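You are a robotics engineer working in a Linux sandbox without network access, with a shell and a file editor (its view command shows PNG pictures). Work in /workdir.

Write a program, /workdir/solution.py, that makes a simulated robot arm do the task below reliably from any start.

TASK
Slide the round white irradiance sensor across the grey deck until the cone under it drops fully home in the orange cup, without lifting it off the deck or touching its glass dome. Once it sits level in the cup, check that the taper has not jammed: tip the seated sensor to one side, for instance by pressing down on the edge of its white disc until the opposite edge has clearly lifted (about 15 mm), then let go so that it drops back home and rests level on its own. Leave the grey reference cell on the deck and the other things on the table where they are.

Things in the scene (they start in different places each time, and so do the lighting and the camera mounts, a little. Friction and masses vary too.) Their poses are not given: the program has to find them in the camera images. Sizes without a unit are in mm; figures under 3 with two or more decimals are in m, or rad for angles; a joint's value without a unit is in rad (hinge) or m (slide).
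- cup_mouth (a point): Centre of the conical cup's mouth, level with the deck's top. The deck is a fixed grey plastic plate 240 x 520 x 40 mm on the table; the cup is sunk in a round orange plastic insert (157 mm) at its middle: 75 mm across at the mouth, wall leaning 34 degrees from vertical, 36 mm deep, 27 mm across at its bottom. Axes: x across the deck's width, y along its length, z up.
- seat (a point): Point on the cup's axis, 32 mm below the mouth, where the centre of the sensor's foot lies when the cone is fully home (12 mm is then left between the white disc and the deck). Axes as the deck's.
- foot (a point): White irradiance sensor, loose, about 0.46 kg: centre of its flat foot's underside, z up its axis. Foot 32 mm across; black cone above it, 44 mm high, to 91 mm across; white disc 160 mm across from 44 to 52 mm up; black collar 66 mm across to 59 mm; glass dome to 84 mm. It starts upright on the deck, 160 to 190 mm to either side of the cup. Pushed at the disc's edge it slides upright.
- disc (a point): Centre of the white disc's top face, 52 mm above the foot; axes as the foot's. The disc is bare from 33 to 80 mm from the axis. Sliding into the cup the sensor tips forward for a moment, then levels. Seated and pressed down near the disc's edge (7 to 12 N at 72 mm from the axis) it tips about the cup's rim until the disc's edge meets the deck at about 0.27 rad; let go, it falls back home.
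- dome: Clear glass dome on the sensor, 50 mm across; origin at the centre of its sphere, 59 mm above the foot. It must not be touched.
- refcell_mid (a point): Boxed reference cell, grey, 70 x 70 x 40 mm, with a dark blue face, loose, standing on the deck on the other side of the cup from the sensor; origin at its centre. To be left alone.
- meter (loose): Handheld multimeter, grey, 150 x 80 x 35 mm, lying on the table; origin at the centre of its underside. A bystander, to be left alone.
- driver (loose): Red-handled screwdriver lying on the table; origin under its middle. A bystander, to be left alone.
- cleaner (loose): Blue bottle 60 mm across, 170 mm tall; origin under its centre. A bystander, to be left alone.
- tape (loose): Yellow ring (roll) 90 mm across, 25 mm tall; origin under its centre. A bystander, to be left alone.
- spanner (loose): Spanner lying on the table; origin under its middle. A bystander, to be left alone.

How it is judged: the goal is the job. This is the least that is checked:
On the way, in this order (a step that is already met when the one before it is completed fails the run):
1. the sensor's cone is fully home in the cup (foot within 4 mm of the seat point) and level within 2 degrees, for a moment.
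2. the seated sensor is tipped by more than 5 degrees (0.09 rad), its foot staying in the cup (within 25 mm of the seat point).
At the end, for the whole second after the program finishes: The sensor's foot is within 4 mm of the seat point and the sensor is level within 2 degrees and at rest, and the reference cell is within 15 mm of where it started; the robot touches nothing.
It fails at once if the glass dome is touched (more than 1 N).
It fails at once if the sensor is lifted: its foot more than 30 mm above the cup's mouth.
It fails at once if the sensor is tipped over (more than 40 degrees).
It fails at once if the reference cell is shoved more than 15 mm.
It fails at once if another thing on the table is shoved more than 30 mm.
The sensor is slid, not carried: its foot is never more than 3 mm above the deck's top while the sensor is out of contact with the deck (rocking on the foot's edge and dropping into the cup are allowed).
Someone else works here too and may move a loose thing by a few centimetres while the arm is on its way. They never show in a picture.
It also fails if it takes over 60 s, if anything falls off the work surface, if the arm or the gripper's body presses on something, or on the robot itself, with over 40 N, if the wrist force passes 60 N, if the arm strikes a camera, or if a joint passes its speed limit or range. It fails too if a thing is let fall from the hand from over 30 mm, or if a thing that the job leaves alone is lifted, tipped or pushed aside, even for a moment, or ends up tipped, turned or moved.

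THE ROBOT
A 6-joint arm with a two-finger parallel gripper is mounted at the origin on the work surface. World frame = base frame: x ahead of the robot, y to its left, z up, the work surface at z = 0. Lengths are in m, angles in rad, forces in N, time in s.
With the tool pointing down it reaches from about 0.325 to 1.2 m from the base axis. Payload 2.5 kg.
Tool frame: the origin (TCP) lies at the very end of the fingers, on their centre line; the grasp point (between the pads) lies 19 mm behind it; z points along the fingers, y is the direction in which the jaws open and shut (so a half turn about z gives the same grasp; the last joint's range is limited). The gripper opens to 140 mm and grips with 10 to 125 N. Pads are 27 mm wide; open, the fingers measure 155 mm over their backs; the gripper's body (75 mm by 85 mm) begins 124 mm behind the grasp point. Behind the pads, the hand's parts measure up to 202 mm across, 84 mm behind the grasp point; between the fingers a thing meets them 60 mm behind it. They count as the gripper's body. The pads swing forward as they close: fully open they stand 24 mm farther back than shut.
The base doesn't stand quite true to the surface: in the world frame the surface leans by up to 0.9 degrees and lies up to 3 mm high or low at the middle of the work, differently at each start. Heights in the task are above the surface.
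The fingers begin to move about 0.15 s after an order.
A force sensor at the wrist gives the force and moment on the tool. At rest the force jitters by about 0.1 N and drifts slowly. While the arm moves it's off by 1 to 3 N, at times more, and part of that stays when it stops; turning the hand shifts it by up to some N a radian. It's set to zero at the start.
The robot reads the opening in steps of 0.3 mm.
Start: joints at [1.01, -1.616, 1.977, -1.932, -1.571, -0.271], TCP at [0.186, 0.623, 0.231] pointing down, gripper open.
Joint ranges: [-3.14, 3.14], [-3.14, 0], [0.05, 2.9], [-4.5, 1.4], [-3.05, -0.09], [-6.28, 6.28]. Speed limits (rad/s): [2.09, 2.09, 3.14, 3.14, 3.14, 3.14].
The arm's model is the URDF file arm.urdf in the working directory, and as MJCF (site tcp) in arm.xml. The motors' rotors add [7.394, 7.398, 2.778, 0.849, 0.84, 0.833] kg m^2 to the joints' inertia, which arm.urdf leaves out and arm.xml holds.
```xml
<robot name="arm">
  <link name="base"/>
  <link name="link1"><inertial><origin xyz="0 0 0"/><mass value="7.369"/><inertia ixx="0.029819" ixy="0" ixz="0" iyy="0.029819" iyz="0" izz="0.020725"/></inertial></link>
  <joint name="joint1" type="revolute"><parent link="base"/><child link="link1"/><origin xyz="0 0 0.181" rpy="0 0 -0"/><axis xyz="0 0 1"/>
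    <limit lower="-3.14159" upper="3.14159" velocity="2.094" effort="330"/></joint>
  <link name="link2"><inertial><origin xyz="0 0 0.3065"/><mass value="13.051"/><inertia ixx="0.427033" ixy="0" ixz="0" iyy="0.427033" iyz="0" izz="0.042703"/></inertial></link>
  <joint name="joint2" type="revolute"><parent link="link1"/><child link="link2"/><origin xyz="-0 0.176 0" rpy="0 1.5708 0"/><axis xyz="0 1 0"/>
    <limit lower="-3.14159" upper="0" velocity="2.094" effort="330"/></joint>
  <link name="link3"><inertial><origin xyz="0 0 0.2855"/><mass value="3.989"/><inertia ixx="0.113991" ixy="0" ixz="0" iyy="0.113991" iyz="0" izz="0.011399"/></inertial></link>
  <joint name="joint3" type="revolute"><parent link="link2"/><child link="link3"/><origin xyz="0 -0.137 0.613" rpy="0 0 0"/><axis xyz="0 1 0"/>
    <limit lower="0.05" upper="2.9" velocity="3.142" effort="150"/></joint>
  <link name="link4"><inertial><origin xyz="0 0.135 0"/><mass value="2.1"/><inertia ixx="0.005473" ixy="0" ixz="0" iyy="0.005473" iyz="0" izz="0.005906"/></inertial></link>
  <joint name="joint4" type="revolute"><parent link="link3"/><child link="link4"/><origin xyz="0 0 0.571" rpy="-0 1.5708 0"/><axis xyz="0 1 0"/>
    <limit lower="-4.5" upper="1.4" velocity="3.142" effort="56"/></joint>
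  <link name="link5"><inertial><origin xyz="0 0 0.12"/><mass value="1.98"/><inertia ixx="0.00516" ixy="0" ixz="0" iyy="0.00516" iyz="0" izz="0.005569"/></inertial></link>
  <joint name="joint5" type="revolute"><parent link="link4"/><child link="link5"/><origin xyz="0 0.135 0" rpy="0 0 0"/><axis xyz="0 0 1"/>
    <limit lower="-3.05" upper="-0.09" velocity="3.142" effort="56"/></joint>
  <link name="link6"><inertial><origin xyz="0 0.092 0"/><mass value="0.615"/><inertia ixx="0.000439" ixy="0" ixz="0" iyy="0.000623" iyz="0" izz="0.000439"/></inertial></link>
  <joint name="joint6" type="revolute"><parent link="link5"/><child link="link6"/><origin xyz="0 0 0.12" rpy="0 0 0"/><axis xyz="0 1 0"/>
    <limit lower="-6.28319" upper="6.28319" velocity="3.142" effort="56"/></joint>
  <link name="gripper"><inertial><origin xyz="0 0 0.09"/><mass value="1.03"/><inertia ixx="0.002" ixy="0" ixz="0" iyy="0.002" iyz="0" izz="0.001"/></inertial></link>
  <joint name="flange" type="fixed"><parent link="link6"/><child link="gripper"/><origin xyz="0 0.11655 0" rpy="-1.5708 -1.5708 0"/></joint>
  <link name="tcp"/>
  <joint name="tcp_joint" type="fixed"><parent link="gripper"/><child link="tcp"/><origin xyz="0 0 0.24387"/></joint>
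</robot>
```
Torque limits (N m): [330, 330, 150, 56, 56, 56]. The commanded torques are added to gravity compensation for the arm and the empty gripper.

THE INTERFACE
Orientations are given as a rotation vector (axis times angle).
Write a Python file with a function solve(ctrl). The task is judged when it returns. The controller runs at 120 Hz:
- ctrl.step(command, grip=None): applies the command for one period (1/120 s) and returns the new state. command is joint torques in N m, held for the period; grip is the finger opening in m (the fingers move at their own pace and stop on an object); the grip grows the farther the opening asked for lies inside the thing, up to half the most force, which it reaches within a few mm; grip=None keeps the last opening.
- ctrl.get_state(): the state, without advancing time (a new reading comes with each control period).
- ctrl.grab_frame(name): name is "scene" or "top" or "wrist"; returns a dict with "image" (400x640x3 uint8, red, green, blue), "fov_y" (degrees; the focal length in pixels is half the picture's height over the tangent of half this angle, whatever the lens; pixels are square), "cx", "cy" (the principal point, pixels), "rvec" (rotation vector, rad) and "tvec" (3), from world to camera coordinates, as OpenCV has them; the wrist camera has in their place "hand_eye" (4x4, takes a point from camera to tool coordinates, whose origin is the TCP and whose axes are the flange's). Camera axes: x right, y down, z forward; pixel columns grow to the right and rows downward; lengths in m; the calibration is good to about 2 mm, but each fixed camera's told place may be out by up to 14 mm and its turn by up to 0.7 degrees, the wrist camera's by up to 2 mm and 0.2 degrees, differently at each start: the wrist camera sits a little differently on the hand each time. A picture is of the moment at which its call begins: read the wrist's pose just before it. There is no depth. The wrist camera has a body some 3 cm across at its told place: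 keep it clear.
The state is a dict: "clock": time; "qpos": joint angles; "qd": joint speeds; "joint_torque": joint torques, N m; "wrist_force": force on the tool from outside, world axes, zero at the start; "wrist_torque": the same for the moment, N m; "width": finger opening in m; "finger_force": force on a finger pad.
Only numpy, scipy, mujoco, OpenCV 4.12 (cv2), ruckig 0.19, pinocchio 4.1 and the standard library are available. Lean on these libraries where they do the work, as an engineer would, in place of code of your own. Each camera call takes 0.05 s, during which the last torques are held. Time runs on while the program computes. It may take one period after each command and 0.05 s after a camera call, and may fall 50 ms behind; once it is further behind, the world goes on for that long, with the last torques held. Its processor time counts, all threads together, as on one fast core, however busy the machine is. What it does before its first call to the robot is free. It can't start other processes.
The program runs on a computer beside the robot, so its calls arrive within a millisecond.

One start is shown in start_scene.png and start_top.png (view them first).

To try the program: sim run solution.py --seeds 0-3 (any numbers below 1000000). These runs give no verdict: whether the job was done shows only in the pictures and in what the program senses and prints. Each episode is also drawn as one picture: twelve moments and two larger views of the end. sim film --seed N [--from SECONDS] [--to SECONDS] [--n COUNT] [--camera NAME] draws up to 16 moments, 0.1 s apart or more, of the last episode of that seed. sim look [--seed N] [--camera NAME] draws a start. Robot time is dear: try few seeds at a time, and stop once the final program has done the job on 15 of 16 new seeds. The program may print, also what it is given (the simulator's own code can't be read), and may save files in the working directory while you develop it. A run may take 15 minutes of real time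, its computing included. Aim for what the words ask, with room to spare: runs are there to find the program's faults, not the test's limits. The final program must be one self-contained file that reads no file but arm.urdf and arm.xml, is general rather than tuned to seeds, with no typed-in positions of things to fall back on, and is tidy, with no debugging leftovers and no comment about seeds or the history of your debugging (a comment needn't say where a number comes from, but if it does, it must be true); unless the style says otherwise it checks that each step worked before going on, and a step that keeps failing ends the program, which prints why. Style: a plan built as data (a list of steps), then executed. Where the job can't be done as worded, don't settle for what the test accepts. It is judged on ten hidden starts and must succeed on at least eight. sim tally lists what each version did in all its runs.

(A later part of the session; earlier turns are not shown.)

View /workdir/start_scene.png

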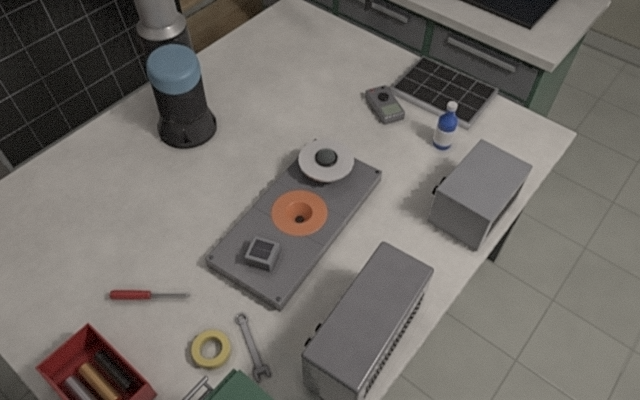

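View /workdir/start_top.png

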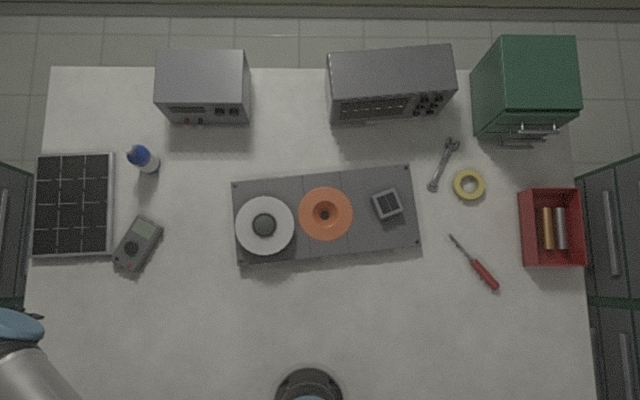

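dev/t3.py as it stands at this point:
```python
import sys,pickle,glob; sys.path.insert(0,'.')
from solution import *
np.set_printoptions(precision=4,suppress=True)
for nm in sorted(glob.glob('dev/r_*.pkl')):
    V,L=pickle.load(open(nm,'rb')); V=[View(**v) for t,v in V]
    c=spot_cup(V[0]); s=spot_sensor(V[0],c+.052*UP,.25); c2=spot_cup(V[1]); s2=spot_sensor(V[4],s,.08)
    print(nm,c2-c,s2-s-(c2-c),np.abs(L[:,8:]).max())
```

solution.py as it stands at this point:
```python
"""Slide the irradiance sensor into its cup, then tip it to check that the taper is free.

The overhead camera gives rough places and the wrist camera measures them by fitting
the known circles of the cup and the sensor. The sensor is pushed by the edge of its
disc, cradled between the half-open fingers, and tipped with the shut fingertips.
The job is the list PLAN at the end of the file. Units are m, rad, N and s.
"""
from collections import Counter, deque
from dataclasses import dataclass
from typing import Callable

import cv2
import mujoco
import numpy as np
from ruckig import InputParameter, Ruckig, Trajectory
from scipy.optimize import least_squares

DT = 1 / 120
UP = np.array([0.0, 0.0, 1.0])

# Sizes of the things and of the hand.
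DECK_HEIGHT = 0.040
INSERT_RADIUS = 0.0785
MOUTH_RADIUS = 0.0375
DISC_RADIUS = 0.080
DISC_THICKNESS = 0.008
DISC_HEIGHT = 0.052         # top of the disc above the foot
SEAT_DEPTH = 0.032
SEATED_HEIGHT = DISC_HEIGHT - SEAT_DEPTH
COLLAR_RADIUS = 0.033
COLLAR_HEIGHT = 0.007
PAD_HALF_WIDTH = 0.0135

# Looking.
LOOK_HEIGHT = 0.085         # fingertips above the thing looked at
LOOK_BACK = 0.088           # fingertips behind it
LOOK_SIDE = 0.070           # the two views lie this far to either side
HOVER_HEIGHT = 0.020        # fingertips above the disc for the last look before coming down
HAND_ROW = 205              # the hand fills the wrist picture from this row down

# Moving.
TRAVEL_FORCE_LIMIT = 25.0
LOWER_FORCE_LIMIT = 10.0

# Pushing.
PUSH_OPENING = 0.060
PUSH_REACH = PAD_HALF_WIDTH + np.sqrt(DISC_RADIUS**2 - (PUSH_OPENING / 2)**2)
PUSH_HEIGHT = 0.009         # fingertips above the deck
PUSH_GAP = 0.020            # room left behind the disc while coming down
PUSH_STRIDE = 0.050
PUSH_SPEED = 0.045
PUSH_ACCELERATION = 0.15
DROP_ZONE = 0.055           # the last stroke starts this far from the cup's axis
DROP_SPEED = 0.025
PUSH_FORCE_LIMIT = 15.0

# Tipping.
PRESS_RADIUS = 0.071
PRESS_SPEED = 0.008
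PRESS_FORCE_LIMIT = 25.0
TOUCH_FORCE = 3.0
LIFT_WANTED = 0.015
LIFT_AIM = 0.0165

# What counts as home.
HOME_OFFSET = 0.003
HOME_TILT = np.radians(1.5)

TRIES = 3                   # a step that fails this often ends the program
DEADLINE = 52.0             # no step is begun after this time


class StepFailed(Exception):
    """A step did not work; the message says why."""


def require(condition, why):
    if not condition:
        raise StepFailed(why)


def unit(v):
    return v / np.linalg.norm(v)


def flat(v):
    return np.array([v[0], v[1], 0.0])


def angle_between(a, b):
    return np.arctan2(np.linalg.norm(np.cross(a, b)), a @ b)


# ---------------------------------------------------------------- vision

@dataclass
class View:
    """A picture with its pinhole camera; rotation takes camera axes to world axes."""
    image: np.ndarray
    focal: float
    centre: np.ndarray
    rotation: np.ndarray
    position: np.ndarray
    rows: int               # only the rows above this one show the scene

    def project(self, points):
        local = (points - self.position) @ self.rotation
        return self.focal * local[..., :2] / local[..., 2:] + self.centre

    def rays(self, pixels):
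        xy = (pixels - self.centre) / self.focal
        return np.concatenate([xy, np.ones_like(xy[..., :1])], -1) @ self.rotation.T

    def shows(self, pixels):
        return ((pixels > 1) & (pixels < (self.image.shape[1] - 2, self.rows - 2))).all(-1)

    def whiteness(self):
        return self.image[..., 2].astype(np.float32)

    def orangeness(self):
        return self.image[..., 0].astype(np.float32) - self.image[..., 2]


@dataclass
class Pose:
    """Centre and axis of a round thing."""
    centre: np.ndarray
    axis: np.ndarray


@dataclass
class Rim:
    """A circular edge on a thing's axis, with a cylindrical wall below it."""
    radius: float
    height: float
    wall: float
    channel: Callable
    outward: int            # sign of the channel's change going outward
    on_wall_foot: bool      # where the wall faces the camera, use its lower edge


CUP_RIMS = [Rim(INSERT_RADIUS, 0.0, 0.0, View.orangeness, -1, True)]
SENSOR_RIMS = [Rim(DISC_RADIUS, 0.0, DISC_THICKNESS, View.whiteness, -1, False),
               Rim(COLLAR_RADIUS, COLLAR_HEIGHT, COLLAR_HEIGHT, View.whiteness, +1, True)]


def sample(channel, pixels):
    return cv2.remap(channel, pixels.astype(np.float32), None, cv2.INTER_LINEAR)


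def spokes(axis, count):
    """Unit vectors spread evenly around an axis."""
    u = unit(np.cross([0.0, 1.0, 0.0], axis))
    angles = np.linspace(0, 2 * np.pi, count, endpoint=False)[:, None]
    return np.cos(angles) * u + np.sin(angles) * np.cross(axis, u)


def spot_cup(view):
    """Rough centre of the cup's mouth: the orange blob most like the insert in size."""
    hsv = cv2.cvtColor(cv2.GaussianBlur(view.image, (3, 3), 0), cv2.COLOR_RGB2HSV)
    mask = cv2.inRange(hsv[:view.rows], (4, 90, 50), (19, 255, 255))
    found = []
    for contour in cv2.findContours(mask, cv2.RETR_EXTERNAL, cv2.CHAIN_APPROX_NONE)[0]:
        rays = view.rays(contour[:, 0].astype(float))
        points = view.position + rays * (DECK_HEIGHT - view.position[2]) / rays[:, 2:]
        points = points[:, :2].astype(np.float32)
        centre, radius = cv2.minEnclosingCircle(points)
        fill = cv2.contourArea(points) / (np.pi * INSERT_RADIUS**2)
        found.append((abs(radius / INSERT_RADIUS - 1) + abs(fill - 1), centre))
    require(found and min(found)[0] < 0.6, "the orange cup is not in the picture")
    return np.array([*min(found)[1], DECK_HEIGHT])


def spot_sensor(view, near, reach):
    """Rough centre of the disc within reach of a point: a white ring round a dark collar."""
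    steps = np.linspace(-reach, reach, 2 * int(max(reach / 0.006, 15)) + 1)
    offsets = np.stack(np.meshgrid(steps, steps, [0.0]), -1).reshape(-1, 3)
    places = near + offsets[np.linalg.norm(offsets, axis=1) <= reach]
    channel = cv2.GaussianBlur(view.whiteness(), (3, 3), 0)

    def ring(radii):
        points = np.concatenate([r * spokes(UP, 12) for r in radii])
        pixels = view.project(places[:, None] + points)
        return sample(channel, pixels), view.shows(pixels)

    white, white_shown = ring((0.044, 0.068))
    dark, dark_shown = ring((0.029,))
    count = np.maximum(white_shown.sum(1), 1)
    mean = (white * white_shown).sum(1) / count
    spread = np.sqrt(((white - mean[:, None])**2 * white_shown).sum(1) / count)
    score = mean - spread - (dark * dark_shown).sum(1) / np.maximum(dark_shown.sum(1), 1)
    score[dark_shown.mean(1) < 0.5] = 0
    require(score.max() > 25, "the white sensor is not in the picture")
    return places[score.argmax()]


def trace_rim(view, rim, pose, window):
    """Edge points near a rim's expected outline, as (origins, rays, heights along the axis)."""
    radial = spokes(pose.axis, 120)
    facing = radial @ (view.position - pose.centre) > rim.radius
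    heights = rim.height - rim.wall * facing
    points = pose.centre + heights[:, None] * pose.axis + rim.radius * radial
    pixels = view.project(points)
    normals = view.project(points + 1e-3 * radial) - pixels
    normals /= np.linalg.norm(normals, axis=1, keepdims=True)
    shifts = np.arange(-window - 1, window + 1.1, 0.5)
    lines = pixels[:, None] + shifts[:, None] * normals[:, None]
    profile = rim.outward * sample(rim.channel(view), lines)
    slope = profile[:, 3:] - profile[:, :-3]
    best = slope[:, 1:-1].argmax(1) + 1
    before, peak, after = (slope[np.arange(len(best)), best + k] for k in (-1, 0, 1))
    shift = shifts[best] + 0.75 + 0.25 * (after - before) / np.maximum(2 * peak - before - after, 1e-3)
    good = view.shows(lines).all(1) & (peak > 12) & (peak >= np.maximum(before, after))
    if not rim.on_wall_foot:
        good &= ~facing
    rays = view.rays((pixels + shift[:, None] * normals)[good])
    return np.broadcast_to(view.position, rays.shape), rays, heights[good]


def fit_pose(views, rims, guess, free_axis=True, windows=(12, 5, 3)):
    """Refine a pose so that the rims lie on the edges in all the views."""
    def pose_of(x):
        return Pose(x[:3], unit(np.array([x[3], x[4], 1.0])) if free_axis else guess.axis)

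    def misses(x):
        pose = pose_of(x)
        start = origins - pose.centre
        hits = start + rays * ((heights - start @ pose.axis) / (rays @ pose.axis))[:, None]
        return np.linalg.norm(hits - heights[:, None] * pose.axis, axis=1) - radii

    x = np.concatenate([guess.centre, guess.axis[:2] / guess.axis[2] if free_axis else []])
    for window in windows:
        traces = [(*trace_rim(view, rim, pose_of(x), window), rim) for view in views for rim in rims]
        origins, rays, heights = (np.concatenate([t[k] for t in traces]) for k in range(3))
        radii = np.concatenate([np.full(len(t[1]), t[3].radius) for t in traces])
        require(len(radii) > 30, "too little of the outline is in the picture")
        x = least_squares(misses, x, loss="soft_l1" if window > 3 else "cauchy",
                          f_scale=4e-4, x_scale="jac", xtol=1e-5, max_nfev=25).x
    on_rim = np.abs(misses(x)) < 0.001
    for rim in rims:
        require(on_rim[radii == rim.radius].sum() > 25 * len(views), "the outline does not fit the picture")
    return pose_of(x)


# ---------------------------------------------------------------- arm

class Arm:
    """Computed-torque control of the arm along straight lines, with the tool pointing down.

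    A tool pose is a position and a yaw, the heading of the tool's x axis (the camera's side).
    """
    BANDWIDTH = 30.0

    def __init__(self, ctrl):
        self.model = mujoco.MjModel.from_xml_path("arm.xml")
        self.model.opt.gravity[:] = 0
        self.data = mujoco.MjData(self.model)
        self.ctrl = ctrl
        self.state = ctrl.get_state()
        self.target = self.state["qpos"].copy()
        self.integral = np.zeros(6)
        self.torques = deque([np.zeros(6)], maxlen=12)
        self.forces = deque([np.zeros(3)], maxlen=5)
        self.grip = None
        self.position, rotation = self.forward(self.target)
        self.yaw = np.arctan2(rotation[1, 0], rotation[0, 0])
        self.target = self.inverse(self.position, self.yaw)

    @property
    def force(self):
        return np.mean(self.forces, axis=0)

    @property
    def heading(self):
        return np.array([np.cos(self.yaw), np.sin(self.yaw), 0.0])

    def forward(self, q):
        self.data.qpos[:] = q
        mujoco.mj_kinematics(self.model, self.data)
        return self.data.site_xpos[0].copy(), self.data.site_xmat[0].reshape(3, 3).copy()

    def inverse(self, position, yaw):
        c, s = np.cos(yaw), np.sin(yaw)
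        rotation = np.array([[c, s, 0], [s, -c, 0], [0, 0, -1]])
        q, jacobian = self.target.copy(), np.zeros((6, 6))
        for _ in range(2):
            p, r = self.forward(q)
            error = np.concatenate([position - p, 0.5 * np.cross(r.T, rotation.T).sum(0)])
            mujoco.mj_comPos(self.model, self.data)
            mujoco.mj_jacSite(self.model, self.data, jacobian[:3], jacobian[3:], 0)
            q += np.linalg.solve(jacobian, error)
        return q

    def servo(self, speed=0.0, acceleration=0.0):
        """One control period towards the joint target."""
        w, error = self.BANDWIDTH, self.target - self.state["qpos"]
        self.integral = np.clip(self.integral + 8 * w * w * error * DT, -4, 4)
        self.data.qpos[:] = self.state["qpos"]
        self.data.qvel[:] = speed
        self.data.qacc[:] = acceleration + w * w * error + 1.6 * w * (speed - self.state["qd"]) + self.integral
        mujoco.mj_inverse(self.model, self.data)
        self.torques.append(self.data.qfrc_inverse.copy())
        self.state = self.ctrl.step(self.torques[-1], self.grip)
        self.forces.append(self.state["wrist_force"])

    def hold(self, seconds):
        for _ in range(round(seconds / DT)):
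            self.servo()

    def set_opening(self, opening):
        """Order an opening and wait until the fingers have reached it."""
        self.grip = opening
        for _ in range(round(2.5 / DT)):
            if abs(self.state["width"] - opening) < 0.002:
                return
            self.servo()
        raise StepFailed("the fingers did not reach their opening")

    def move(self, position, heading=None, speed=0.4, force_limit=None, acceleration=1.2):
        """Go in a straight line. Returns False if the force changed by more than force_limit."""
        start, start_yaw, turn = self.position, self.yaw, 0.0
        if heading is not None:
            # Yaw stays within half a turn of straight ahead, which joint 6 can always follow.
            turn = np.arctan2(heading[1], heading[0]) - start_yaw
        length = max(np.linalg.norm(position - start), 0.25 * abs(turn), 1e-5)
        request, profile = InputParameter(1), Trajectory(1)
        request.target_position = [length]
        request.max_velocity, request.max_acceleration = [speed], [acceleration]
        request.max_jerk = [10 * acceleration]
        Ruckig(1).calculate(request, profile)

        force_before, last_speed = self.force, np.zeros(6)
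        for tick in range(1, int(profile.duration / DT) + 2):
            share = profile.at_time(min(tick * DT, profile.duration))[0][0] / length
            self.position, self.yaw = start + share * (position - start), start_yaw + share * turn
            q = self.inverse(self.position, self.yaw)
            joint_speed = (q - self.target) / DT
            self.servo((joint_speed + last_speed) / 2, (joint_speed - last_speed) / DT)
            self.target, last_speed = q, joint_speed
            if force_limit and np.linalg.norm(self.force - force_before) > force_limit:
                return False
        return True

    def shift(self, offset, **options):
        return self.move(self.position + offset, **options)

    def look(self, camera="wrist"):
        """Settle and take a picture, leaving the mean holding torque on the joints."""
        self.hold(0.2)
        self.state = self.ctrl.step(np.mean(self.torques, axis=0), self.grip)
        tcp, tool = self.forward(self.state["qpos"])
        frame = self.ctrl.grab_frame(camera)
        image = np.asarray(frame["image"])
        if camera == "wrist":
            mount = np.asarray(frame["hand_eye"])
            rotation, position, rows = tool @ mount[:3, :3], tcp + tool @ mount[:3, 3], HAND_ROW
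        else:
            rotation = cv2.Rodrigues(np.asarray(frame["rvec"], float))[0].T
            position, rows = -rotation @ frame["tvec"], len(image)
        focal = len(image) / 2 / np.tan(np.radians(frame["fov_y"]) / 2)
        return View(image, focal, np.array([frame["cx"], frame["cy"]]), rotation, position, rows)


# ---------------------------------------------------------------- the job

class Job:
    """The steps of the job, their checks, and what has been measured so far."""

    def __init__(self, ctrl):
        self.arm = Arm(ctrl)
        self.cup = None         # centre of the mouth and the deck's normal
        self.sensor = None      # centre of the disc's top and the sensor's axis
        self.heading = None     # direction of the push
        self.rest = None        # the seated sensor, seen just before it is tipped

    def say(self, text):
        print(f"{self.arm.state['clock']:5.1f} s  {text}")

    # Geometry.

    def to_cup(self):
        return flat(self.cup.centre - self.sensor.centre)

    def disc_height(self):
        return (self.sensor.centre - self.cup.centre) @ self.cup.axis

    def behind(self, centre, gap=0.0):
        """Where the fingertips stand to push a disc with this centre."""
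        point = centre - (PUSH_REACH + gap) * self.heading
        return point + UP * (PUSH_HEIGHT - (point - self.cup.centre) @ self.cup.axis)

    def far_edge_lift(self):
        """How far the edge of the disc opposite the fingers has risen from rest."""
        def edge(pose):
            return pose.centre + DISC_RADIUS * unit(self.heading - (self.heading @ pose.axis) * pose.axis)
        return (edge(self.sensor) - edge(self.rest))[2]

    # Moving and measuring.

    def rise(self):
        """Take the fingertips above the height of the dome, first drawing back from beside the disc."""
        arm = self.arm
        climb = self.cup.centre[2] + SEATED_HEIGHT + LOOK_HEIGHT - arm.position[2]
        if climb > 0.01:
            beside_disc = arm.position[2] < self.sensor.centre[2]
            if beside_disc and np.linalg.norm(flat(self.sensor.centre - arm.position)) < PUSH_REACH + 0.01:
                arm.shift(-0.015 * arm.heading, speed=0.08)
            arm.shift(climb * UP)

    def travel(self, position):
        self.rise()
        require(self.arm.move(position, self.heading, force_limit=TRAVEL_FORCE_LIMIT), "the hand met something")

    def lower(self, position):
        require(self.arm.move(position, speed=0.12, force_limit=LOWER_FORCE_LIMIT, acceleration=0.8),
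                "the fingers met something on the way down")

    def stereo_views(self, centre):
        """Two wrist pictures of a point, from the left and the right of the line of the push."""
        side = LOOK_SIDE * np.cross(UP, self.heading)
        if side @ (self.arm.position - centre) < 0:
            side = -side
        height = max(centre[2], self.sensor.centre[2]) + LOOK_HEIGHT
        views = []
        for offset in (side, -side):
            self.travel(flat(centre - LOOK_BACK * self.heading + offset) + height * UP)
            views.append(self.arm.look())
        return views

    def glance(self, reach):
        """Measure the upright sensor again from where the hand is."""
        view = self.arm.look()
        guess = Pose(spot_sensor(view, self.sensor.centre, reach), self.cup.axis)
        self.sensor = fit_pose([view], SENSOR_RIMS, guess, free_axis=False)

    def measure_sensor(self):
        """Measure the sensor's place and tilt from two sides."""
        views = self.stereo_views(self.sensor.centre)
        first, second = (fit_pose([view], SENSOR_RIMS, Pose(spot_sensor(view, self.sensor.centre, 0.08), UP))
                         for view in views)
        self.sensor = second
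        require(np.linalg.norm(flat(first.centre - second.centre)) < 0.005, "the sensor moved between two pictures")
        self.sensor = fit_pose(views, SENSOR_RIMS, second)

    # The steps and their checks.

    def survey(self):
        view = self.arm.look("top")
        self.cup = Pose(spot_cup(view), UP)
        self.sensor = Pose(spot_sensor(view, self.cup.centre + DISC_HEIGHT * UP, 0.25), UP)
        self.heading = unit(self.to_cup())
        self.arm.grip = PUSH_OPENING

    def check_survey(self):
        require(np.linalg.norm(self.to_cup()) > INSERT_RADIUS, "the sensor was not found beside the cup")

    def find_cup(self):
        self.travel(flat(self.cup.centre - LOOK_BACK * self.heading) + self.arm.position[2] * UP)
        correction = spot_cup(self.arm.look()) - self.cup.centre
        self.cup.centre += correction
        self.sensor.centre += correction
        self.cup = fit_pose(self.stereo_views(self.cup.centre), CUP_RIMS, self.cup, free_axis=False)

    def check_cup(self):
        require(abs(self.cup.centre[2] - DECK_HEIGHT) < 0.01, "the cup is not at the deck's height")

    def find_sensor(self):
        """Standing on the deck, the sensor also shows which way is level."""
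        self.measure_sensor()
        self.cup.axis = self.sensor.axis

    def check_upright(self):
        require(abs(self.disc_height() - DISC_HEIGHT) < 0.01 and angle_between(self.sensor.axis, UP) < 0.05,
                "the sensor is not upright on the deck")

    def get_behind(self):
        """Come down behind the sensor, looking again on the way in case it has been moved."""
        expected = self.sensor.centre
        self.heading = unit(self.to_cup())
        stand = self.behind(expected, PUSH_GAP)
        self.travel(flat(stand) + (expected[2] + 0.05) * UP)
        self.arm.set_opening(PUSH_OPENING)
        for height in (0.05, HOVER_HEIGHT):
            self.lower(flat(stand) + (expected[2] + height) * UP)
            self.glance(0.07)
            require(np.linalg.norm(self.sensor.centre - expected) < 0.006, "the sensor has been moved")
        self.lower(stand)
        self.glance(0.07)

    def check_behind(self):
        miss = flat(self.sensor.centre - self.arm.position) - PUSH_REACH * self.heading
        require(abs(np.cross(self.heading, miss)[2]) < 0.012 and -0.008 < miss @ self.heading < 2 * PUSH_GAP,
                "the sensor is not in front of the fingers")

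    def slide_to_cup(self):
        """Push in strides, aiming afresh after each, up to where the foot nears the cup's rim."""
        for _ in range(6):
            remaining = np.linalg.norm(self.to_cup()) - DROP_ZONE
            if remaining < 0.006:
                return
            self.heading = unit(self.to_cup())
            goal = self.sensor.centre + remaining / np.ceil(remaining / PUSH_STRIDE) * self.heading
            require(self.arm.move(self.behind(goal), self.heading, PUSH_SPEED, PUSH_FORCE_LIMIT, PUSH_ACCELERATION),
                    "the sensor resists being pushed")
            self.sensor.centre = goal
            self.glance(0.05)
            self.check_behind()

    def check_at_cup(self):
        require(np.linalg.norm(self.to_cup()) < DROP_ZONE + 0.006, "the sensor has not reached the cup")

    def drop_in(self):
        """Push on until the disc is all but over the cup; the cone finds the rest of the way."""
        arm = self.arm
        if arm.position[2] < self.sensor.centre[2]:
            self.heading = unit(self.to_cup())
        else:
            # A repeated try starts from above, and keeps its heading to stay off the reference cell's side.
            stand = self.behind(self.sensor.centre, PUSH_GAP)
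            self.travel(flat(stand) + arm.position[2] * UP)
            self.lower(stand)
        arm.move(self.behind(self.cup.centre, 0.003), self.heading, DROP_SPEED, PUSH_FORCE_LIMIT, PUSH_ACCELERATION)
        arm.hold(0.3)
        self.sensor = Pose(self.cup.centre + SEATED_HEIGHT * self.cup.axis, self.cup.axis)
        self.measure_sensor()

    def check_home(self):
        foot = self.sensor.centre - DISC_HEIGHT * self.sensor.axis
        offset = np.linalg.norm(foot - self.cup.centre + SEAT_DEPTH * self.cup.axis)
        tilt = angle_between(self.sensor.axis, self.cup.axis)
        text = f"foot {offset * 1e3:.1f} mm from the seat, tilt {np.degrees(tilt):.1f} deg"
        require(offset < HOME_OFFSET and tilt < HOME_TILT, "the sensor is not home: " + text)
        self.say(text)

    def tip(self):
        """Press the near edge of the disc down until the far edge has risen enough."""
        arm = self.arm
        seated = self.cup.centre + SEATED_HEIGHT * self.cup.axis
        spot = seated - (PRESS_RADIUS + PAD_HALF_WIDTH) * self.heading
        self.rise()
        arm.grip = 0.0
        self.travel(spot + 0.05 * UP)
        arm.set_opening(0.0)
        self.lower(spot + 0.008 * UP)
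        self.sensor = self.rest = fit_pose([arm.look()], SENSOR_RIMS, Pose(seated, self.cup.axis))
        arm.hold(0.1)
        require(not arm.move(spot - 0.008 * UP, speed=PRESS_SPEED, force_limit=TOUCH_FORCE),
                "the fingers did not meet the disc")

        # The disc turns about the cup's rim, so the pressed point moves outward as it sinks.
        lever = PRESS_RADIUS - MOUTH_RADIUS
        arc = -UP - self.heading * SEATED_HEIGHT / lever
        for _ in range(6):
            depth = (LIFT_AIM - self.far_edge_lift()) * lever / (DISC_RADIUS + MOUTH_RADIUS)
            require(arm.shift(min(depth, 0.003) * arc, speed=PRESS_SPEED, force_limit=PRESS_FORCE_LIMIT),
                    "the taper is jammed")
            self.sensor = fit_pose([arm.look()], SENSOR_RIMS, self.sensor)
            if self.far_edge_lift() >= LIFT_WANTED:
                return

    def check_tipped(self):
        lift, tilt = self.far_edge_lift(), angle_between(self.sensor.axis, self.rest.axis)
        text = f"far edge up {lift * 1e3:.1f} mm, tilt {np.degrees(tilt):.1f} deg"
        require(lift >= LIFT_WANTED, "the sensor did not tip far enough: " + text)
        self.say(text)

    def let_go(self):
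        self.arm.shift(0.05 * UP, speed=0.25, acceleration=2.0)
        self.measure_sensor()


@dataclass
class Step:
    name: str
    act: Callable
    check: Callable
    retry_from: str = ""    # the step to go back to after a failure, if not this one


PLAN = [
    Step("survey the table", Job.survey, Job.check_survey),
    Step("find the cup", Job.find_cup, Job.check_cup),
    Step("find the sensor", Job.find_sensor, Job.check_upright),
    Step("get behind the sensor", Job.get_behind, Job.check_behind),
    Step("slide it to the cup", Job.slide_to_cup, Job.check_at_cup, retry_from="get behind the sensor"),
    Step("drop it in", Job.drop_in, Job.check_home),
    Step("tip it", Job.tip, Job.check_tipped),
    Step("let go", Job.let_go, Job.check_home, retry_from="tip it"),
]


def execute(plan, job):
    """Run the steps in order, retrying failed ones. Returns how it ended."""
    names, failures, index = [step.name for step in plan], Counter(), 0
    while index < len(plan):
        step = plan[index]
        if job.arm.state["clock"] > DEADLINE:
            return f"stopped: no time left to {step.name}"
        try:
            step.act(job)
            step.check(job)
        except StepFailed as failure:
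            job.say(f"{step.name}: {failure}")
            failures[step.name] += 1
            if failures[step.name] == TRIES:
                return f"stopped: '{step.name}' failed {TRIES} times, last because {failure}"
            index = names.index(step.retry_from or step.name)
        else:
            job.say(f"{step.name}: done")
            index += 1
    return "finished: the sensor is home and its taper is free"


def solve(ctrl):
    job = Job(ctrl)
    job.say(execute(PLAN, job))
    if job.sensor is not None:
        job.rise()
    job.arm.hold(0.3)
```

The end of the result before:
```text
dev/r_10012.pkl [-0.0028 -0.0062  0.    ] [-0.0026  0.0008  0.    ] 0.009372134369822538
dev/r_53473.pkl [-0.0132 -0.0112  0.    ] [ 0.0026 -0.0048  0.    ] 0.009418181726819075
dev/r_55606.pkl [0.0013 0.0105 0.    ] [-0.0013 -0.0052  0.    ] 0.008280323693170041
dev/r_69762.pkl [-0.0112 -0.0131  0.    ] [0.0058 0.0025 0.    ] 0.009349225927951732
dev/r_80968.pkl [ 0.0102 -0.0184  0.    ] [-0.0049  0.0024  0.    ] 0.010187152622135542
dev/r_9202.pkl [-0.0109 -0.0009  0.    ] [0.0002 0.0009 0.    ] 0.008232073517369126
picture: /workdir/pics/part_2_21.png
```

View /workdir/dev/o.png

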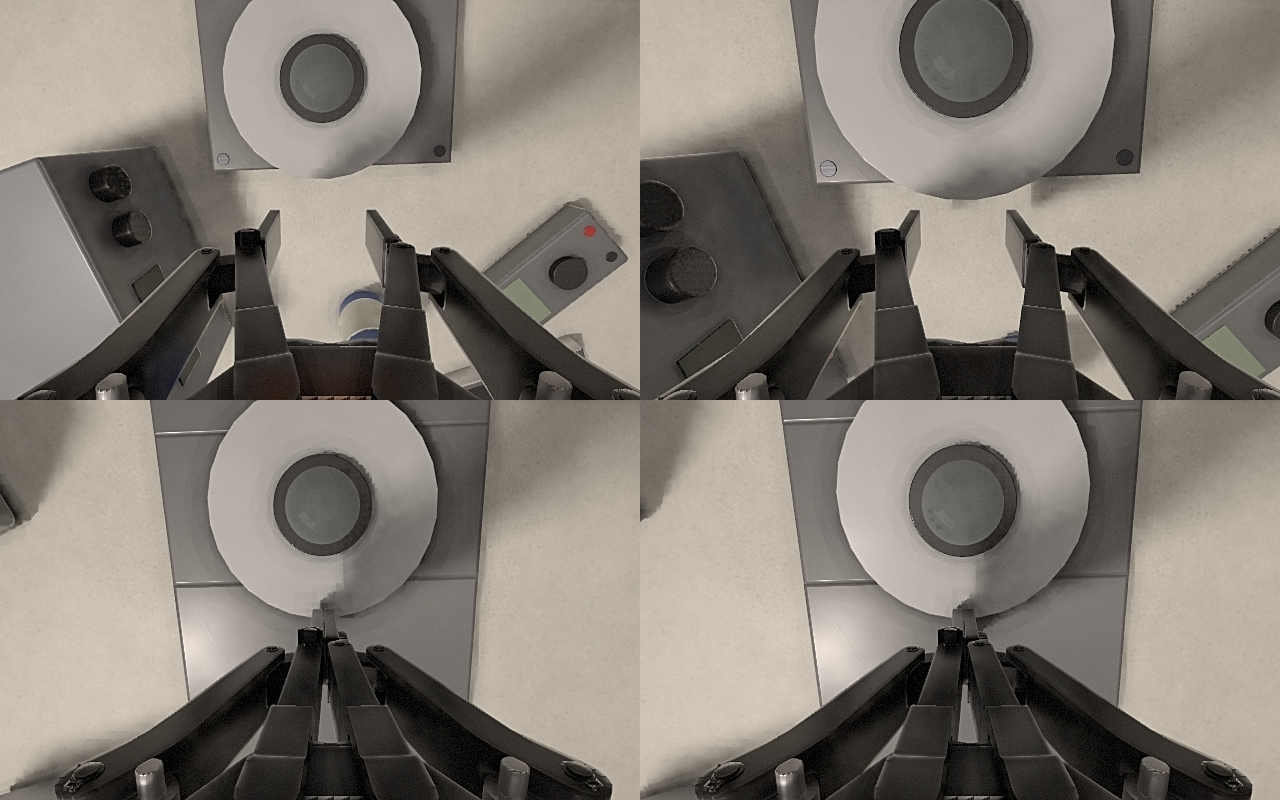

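```bash
cd /workdir; python - <<'E'
s=open('solution.py').read()
s=s.replace("    outward: int            # sign of the channel's change going outward\n","    outward: int            # sign of the channel's change going outward, 0 for either\n")
s=s.replace("View.whiteness, -1, False)","View.whiteness, 0, False)")
s=s.replace('''    profile = rim.outward * sample(rim.channel(view), lines)
    slope = profile[:, 3:] - profile[:, :-3]
''','''    profile = sample(rim.channel(view), lines)
    slope = profile[:, 3:] - profile[:, :-3]
    slope = rim.outward * slope if rim.outward else np.abs(slope)
''')
s=s.replace('''LIFT_WANTED = 0.015
LIFT_AIM = 0.0165''','''LIFT_WANTED = 0.016         # 15 mm and a little for the camera's error
LIFT_AIM = 0.018''')
s=s.replace("beside_disc = arm.position[2] < self.sensor.centre[2]","beside_disc = arm.grip == PUSH_OPENING and arm.position[2] < self.sensor.centre[2]")
open('solution.py','w').write(s)
E
cat > dev/t4.py <<'E'
import sys,pickle,glob; sys.path.insert(0,'.')
from solution import *
np.set_printoptions(precision=4,suppress=True)
rng=np.random.default_rng(0)
# basin of convergence for a displaced sensor, both edge polarities
for pol in (-1,0):
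  SENSOR_RIMS[0].outward=pol; bad=0;n=0;E=[]
  for nm in sorted(glob.glob('dev/r_*.pkl')):
    V,L=pickle.load(open(nm,'rb')); V=[View(**v) for t,v in V]
    if len(V)<20: continue
    c=spot_cup(V[0]); s=spot_sensor(V[0],c+.052*UP,.25); ref=fit_pose(V[4:6],SENSOR_RIMS,Pose(spot_sensor(V[4],s,.08),UP))
    for i in (4,5,6,7,8):
      for k in range(8):
        g=ref.centre+np.r_[rng.uniform(-.045,.045,2),rng.uniform(-.005,.005)]; n+=1
        try:
            p=fit_pose([V[i]],SENSOR_RIMS,Pose(spot_sensor(V[i],g,.07),UP),i<6); E.append(np.linalg.norm(p.centre-ref.centre))
        except StepFailed as e: bad+=1; print(nm,i,e)
  print(pol,n,bad,np.max(E),np.median(E))
E
python dev/t4.py
cat solution.py - > dev/inj.py <<'E'

_n=Counter()
def once(k):
    _n[k]+=1; return _n[k]==1
def gb(j):
    if once("gb"): j.sensor.centre=j.sensor.centre+np.array([.03,.015,0])
    Job.get_behind(j)
def sl(j):
    if once("sl"):
        j.arm.move(j.behind(j.sensor.centre+.02*j.heading),speed=.04); j.glance(.05); raise StepFailed("injected")
    Job.slide_to_cup(j)
def dr(j):
    if once("dr"):
        b=j.behind; j.behind=lambda c,g=0: b(c,.045); Job.drop_in(j); del j.behind
    else: Job.drop_in(j)
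def lg(j):
    Job.check_home(j); require(not once("lg"),"injected")
PLAN[3].act=gb;PLAN[4].act=sl;PLAN[5].act=dr;PLAN[7].check=lg
E
sim run dev/inj.py --seeds 14
```

```text
-1 160 0 0.0012128644691584028 0.0005654628565511305
0 160 0 0.0010817322004597792 0.0005637722600542166
seed 14: ran (47.65 s)
  peaks (forces smoothed over 0.04 s; joint_speed as a share of its limit): {'wrist_N': 5.34, 'joint_speed': 0.42}
  printed:
      0.2 s  survey the table: done
      4.5 s  find the cup: done
      6.7 s  find the sensor: done
      7.5 s  get behind the sensor: the sensor has been moved
     10.2 s  get behind the sensor: done
     11.5 s  slide it to the cup: injected
     14.9 s  get behind the sensor: done
     19.6 s  slide it to the cup: done
     23.2 s  drop it in: the sensor is not home: foot 57.3 mm from the seat, tilt 1.0 deg
     31.1 s  foot 0.9 mm from the seat, tilt 0.2 deg
     31.1 s  drop it in: done
     35.7 s  far edge up 16.5 mm, tilt 9.0 deg
     35.7 s  tip it: done
     38.5 s  foot 1.0 mm from the seat, tilt 0.4 deg
     38.5 s  let go: injected
     43.2 s  far edge up 16.4 mm, tilt 8.9 deg
     43.2 s  tip it: done
     46.0 s  foot 1.0 mm from the seat, tilt 0.4 deg
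     46.0 s  let go: done
     46.0 s  finished: the sensor is home and its taper is free
seed 14 drawn, picture: /workdir/pics/film_10_14.png
1 run
```

```bash
cd /workdir; sed -n 1,75p solution.py; awk 'length>120' solution.py; sim run solution.py --seeds 100-103 | grep -v ': done'
```

```text
"""Slide the irradiance sensor into its cup, then tip it to check that the taper is free.

The overhead camera gives rough places and the wrist camera measures them by fitting
the known circles of the cup and the sensor. The sensor is pushed by the edge of its
disc, cradled between the half-open fingers, and tipped with the shut fingertips.
The job is the list PLAN at the end of the file. Units are m, rad, N and s.
"""
from collections import Counter, deque
from dataclasses import dataclass
from typing import Callable

import cv2
import mujoco
import numpy as np
from ruckig import InputParameter, Ruckig, Trajectory
from scipy.optimize import least_squares

DT = 1 / 120
UP = np.array([0.0, 0.0, 1.0])

# Sizes of the things and of the hand.
DECK_HEIGHT = 0.040
INSERT_RADIUS = 0.0785
MOUTH_RADIUS = 0.0375
DISC_RADIUS = 0.080
DISC_THICKNESS = 0.008
DISC_HEIGHT = 0.052         # top of the disc above the foot
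SEAT_DEPTH = 0.032
SEATED_HEIGHT = DISC_HEIGHT - SEAT_DEPTH
COLLAR_RADIUS = 0.033
COLLAR_HEIGHT = 0.007
PAD_HALF_WIDTH = 0.0135

# Looking.
LOOK_HEIGHT = 0.085         # fingertips above the thing looked at
LOOK_BACK = 0.088           # fingertips behind it
LOOK_SIDE = 0.070           # the two views lie this far to either side
HOVER_HEIGHT = 0.020        # fingertips above the disc for the last look before coming down
HAND_ROW = 205              # the hand fills the wrist picture from this row down

# Moving.
TRAVEL_FORCE_LIMIT = 25.0
LOWER_FORCE_LIMIT = 10.0

# Pushing.
PUSH_OPENING = 0.060
PUSH_REACH = PAD_HALF_WIDTH + np.sqrt(DISC_RADIUS**2 - (PUSH_OPENING / 2)**2)
PUSH_HEIGHT = 0.009         # fingertips above the deck
PUSH_GAP = 0.020            # room left behind the disc while coming down
PUSH_STRIDE = 0.050
PUSH_SPEED = 0.045
PUSH_ACCELERATION = 0.15
DROP_ZONE = 0.055           # the last stroke starts this far from the cup's axis
DROP_SPEED = 0.025
PUSH_FORCE_LIMIT = 15.0

# Tipping.
PRESS_RADIUS = 0.071
PRESS_SPEED = 0.008
PRESS_FORCE_LIMIT = 25.0
TOUCH_FORCE = 3.0
LIFT_WANTED = 0.016         # 15 mm and a little for the camera's error
LIFT_AIM = 0.018

# What counts as home.
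HOME_OFFSET = 0.003
HOME_TILT = np.radians(1.5)

TRIES = 3                   # a step that fails this often ends the program
DEADLINE = 52.0             # no step is begun after this time


class StepFailed(Exception):
    """A step did not work; the message says why."""

seed 100: ran (29.67 s)
  peaks (forces smoothed over 0.04 s; joint_speed as a share of its limit): {'wrist_N': 4.6, 'joint_speed': 0.36}
  printed:
     20.6 s  foot 0.8 mm from the seat, tilt 0.1 deg
     25.2 s  far edge up 16.2 mm, tilt 8.9 deg
     28.0 s  foot 0.8 mm from the seat, tilt 0.2 deg
     28.0 s  finished: the sensor is home and its taper is free
seed 101: ran (29.63 s)
  peaks (forces smoothed over 0.04 s; joint_speed as a share of its limit): {'wrist_N': 4.41, 'joint_speed': 0.44}
  printed:
     20.6 s  foot 1.1 mm from the seat, tilt 0.3 deg
     25.1 s  far edge up 16.6 mm, tilt 8.7 deg
     28.0 s  foot 1.0 mm from the seat, tilt 0.1 deg
     28.0 s  finished: the sensor is home and its taper is free
seed 102: ran (29.36 s)
  peaks (forces smoothed over 0.04 s; joint_speed as a share of its limit): {'wrist_N': 6.11, 'joint_speed': 0.46}
  printed:
     20.5 s  foot 1.2 mm from the seat, tilt 0.3 deg
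     24.9 s  far edge up 16.7 mm, tilt 8.9 deg
     27.7 s  foot 1.1 mm from the seat, tilt 0.2 deg
     27.7 s  finished: the sensor is home and its taper is free
seed 103: ran (28.82 s)
  peaks (forces smoothed over 0.04 s; joint_speed as a share of its limit): {'wrist_N': 5.19, 'joint_speed': 0.43}
  printed:
     19.8 s  foot 0.3 mm from the seat, tilt 0.1 deg
     24.3 s  far edge up 16.4 mm, tilt 9.0 deg
     27.2 s  foot 0.3 mm from the seat, tilt 0.4 deg
     27.2 s  finished: the sensor is home and its taper is free
seed 100 drawn, picture: /workdir/pics/film_14_100.png
seed 101 drawn, picture: /workdir/pics/film_14_101.png
seed 102 drawn, picture: /workdir/pics/film_14_102.png
seed 103 drawn, picture: /workdir/pics/film_14_103.png
4 run
```

```bash
cd /workdir; sim run solution.py --seeds 104-109 | grep -v ': done'
```

```text
seed 104: ran (29.5 s)
  peaks (forces smoothed over 0.04 s; joint_speed as a share of its limit): {'wrist_N': 5.02, 'joint_speed': 0.35}
  printed:
     20.5 s  foot 0.8 mm from the seat, tilt 0.1 deg
     25.0 s  far edge up 16.3 mm, tilt 8.8 deg
     27.9 s  foot 0.8 mm from the seat, tilt 0.3 deg
     27.9 s  finished: the sensor is home and its taper is free
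seed 105: ran (29.57 s)
  peaks (forces smoothed over 0.04 s; joint_speed as a share of its limit): {'wrist_N': 4.41, 'joint_speed': 0.42}
  printed:
     20.4 s  foot 1.4 mm from the seat, tilt 0.0 deg
     25.1 s  far edge up 16.6 mm, tilt 9.0 deg
     27.9 s  foot 1.5 mm from the seat, tilt 0.1 deg
     27.9 s  finished: the sensor is home and its taper is free
seed 106: ran (29.06 s)
  peaks (forces smoothed over 0.04 s; joint_speed as a share of its limit): {'wrist_N': 5.41, 'joint_speed': 0.37}
  printed:
     20.1 s  foot 0.9 mm from the seat, tilt 0.1 deg
     24.6 s  far edge up 16.7 mm, tilt 8.9 deg
     27.4 s  foot 0.9 mm from the seat, tilt 0.1 deg
     27.4 s  finished: the sensor is home and its taper is free
seed 107: ran (29.12 s)
  peaks (forces smoothed over 0.04 s; joint_speed as a share of its limit): {'wrist_N': 4.5, 'joint_speed': 0.45}
  printed:
     20.2 s  foot 1.1 mm from the seat, tilt 0.3 deg
     24.7 s  far edge up 16.6 mm, tilt 8.9 deg
     27.5 s  foot 1.2 mm from the seat, tilt 0.1 deg
     27.5 s  finished: the sensor is home and its taper is free
seed 108: ran (29.32 s)
  peaks (forces smoothed over 0.04 s; joint_speed as a share of its limit): {'wrist_N': 4.6, 'joint_speed': 0.44}
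  printed:
     20.3 s  foot 1.4 mm from the seat, tilt 0.2 deg
     24.8 s  far edge up 16.5 mm, tilt 8.7 deg
     27.7 s  foot 1.5 mm from the seat, tilt 0.1 deg
     27.7 s  finished: the sensor is home and its taper is free
seed 109: ran (29.48 s)
  peaks (forces smoothed over 0.04 s; joint_speed as a share of its limit): {'wrist_N': 6.04, 'joint_speed': 0.36}
  printed:
     20.2 s  foot 1.5 mm from the seat, tilt 0.2 deg
     25.0 s  far edge up 16.6 mm, tilt 8.9 deg
     27.8 s  foot 1.5 mm from the seat, tilt 0.2 deg
     27.8 s  finished: the sensor is home and its taper is free
seed 104 drawn, picture: /workdir/pics/film_20_104.png
seed 105 drawn, picture: /workdir/pics/film_20_105.png
seed 106 drawn, picture: /workdir/pics/film_20_106.png
seed 107 drawn, picture: /workdir/pics/film_20_107.png
seed 108 drawn, picture: /workdir/pics/film_20_108.png
seed 109 drawn, picture: /workdir/pics/film_20_109.png
6 run
```

```bash
cd /workdir; sim run solution.py --seeds 110-115 | grep -v ': done'; python - <<'E'
import cv2,glob,numpy as np
im=[]
for s in range(100,116):
    i=cv2.imread(glob.glob(f'pics/film_*_{s}.png')[0])
    a=cv2.resize(i[20:225,:300],None,fx=1,fy=1); b=i[470:675,900:1200]
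    im.append(np.hstack([a,b]))
cv2.imwrite('dev/m.png',np.vstack([np.hstack(im[i:i+3]+[np.zeros_like(im[0])]*(3-len(im[i:i+3]))) for i in range(0,16,3)]))
E
sim tally
```

View /workdir/dev/m.png

```text
seed 110: ran (29.6 s)
  peaks (forces smoothed over 0.04 s; joint_speed as a share of its limit): {'wrist_N': 6.1, 'joint_speed': 0.37}
  printed:
     20.3 s  foot 1.4 mm from the seat, tilt 0.1 deg
     25.1 s  far edge up 16.5 mm, tilt 8.9 deg
     27.9 s  foot 1.4 mm from the seat, tilt 0.2 deg
     27.9 s  finished: the sensor is home and its taper is free
seed 111: ran (29.11 s)
  peaks (forces smoothed over 0.04 s; joint_speed as a share of its limit): {'wrist_N': 4.69, 'joint_speed': 0.44}
  printed:
     20.0 s  foot 0.8 mm from the seat, tilt 0.3 deg
     24.6 s  far edge up 16.5 mm, tilt 9.0 deg
     27.5 s  foot 0.9 mm from the seat, tilt 0.4 deg
     27.5 s  finished: the sensor is home and its taper is free
seed 112: ran (29.48 s)
  peaks (forces smoothed over 0.04 s; joint_speed as a share of its limit): {'wrist_N': 5.35, 'joint_speed': 0.35}
  printed:
     20.4 s  foot 0.8 mm from the seat, tilt 0.0 deg
     25.0 s  far edge up 16.3 mm, tilt 8.8 deg
     27.8 s  foot 0.8 mm from the seat, tilt 0.1 deg
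     27.8 s  finished: the sensor is home and its taper is free
seed 113: ran (29.36 s)
  peaks (forces smoothed over 0.04 s; joint_speed as a share of its limit): {'wrist_N': 5.15, 'joint_speed': 0.48}
  printed:
     20.3 s  foot 1.0 mm from the seat, tilt 0.0 deg
     24.9 s  far edge up 16.7 mm, tilt 8.9 deg
     27.7 s  foot 1.1 mm from the seat, tilt 0.3 deg
     27.7 s  finished: the sensor is home and its taper is free
seed 114: ran (29.18 s)
  peaks (forces smoothed over 0.04 s; joint_speed as a share of its limit): {'wrist_N': 5.55, 'joint_speed': 0.42}
  printed:
     20.2 s  foot 1.1 mm from the seat, tilt 0.3 deg
     24.7 s  far edge up 16.7 mm, tilt 8.9 deg
     27.5 s  foot 1.1 mm from the seat, tilt 0.2 deg
     27.5 s  finished: the sensor is home and its taper is free
seed 115: ran (29.1 s)
  peaks (forces smoothed over 0.04 s; joint_speed as a share of its limit): {'wrist_N': 4.4, 'joint_speed': 0.44}
  printed:
     20.4 s  foot 0.6 mm from the seat, tilt 0.3 deg
     24.6 s  far edge up 16.6 mm, tilt 9.0 deg
     27.4 s  foot 0.7 mm from the seat, tilt 0.3 deg
     27.4 s  finished: the sensor is home and its taper is free
seed 110 drawn, picture: /workdir/pics/film_26_110.png
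seed 111 drawn, picture: /workdir/pics/film_26_111.png
seed 112 drawn, picture: /workdir/pics/film_26_112.png
seed 113 drawn, picture: /workdir/pics/film_26_113.png
seed 114 drawn, picture: /workdir/pics/film_26_114.png
seed 115 drawn, picture: /workdir/pics/film_26_115.png
6 run
version 1, dev/p0.py: 1 runs, on seeds 0; peak wrist force 0 N, highest fall 0 mm, largest shift of a thing to be left alone 0 mm
version 2, dev/p1.py: 2 runs, on seeds 0-1; peak wrist force 2 N, highest fall 0 mm, largest shift of a thing to be left alone 0 mm
version 3, dev/w.py: 2 runs, on seeds 0-1; peak wrist force 22 N, highest fall 10 mm, largest shift of a thing to be left alone 0 mm
version 4, dev/w.py: 4 runs, on seeds 18-21; peak wrist force 6 N, highest fall 13 mm, largest shift of a thing to be left alone 0 mm
version 5, dev/inj.py: 1 runs, on seeds 14; peak wrist force 5 N, highest fall 9 mm, largest shift of a thing to be left alone 0 mm
version 6, solution.py as it stands: 16 runs, on seeds 100-115; peak wrist force 6 N, highest fall 14 mm, largest shift of a thing to be left alone 0 mm
```

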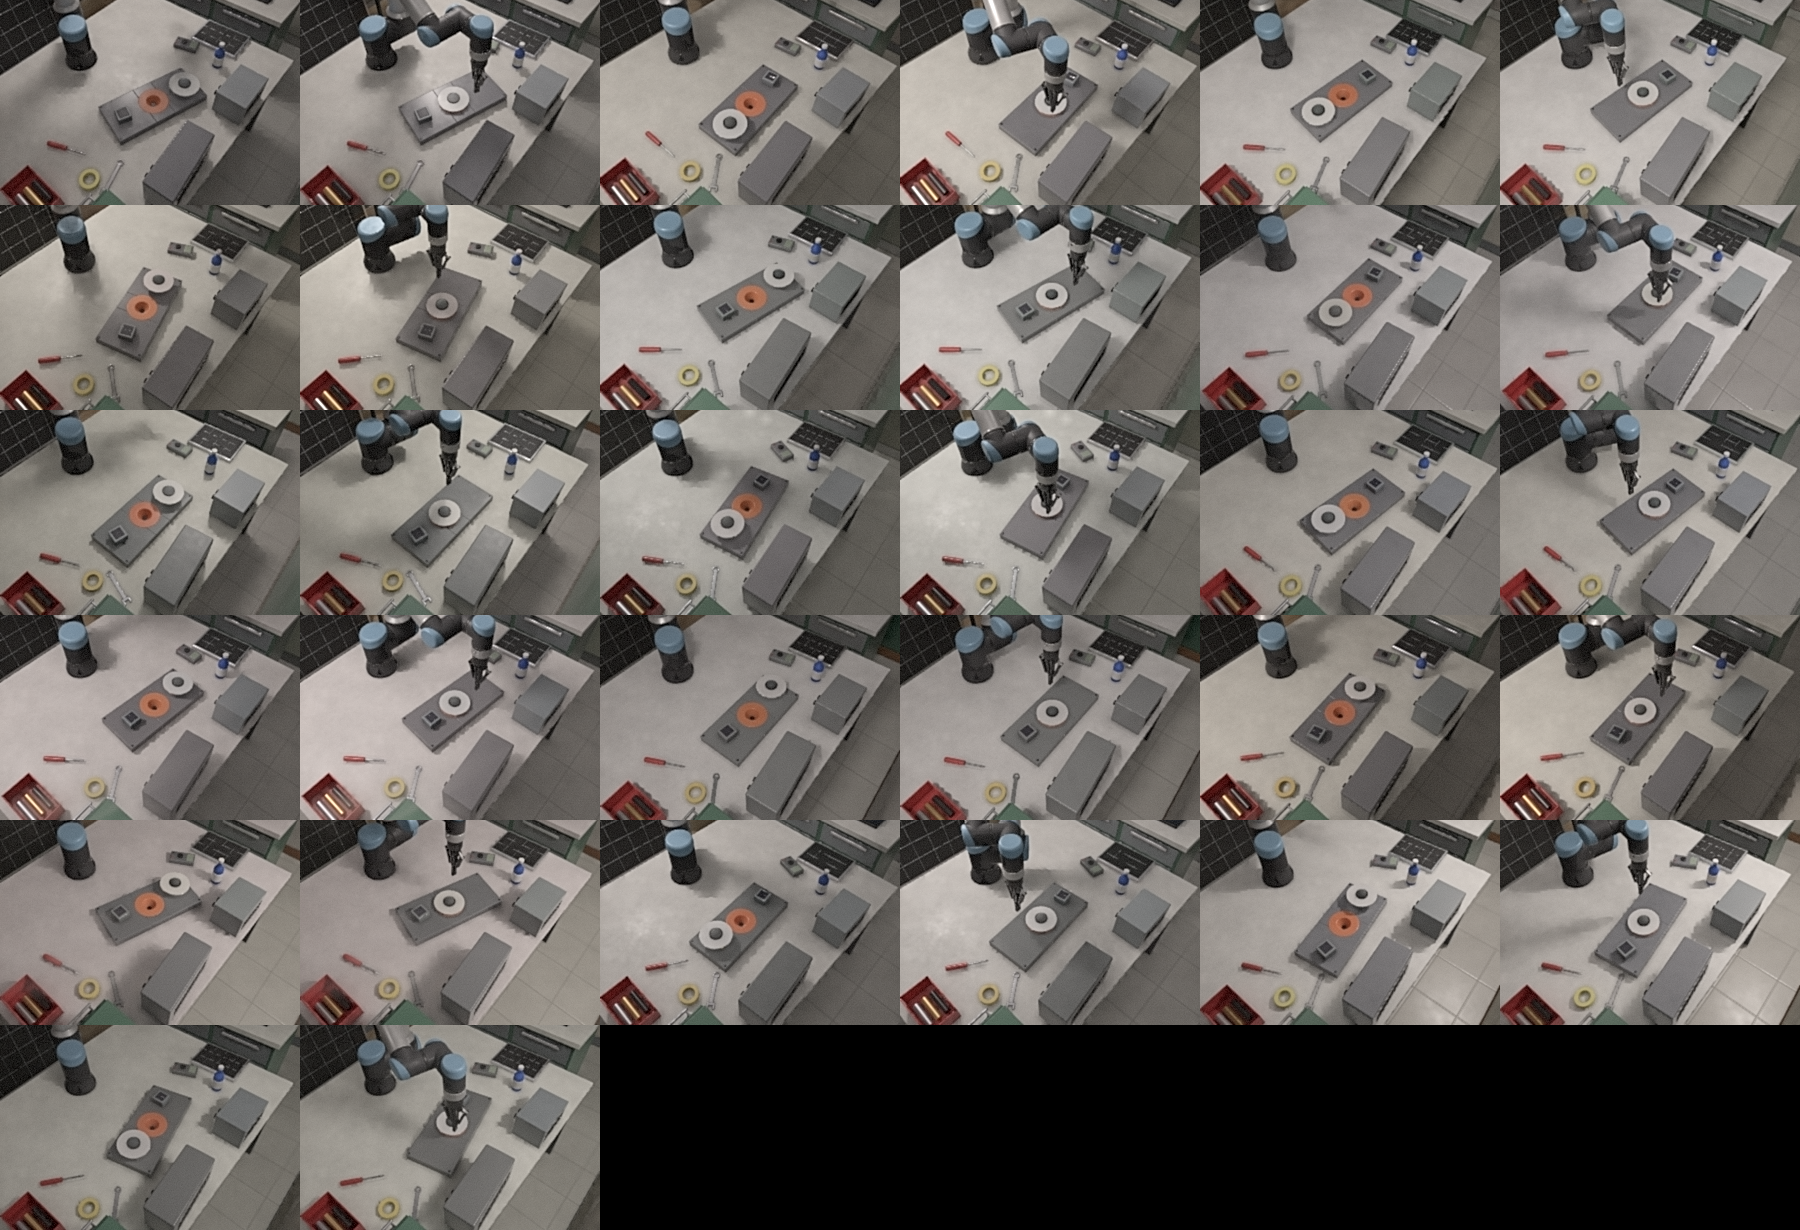

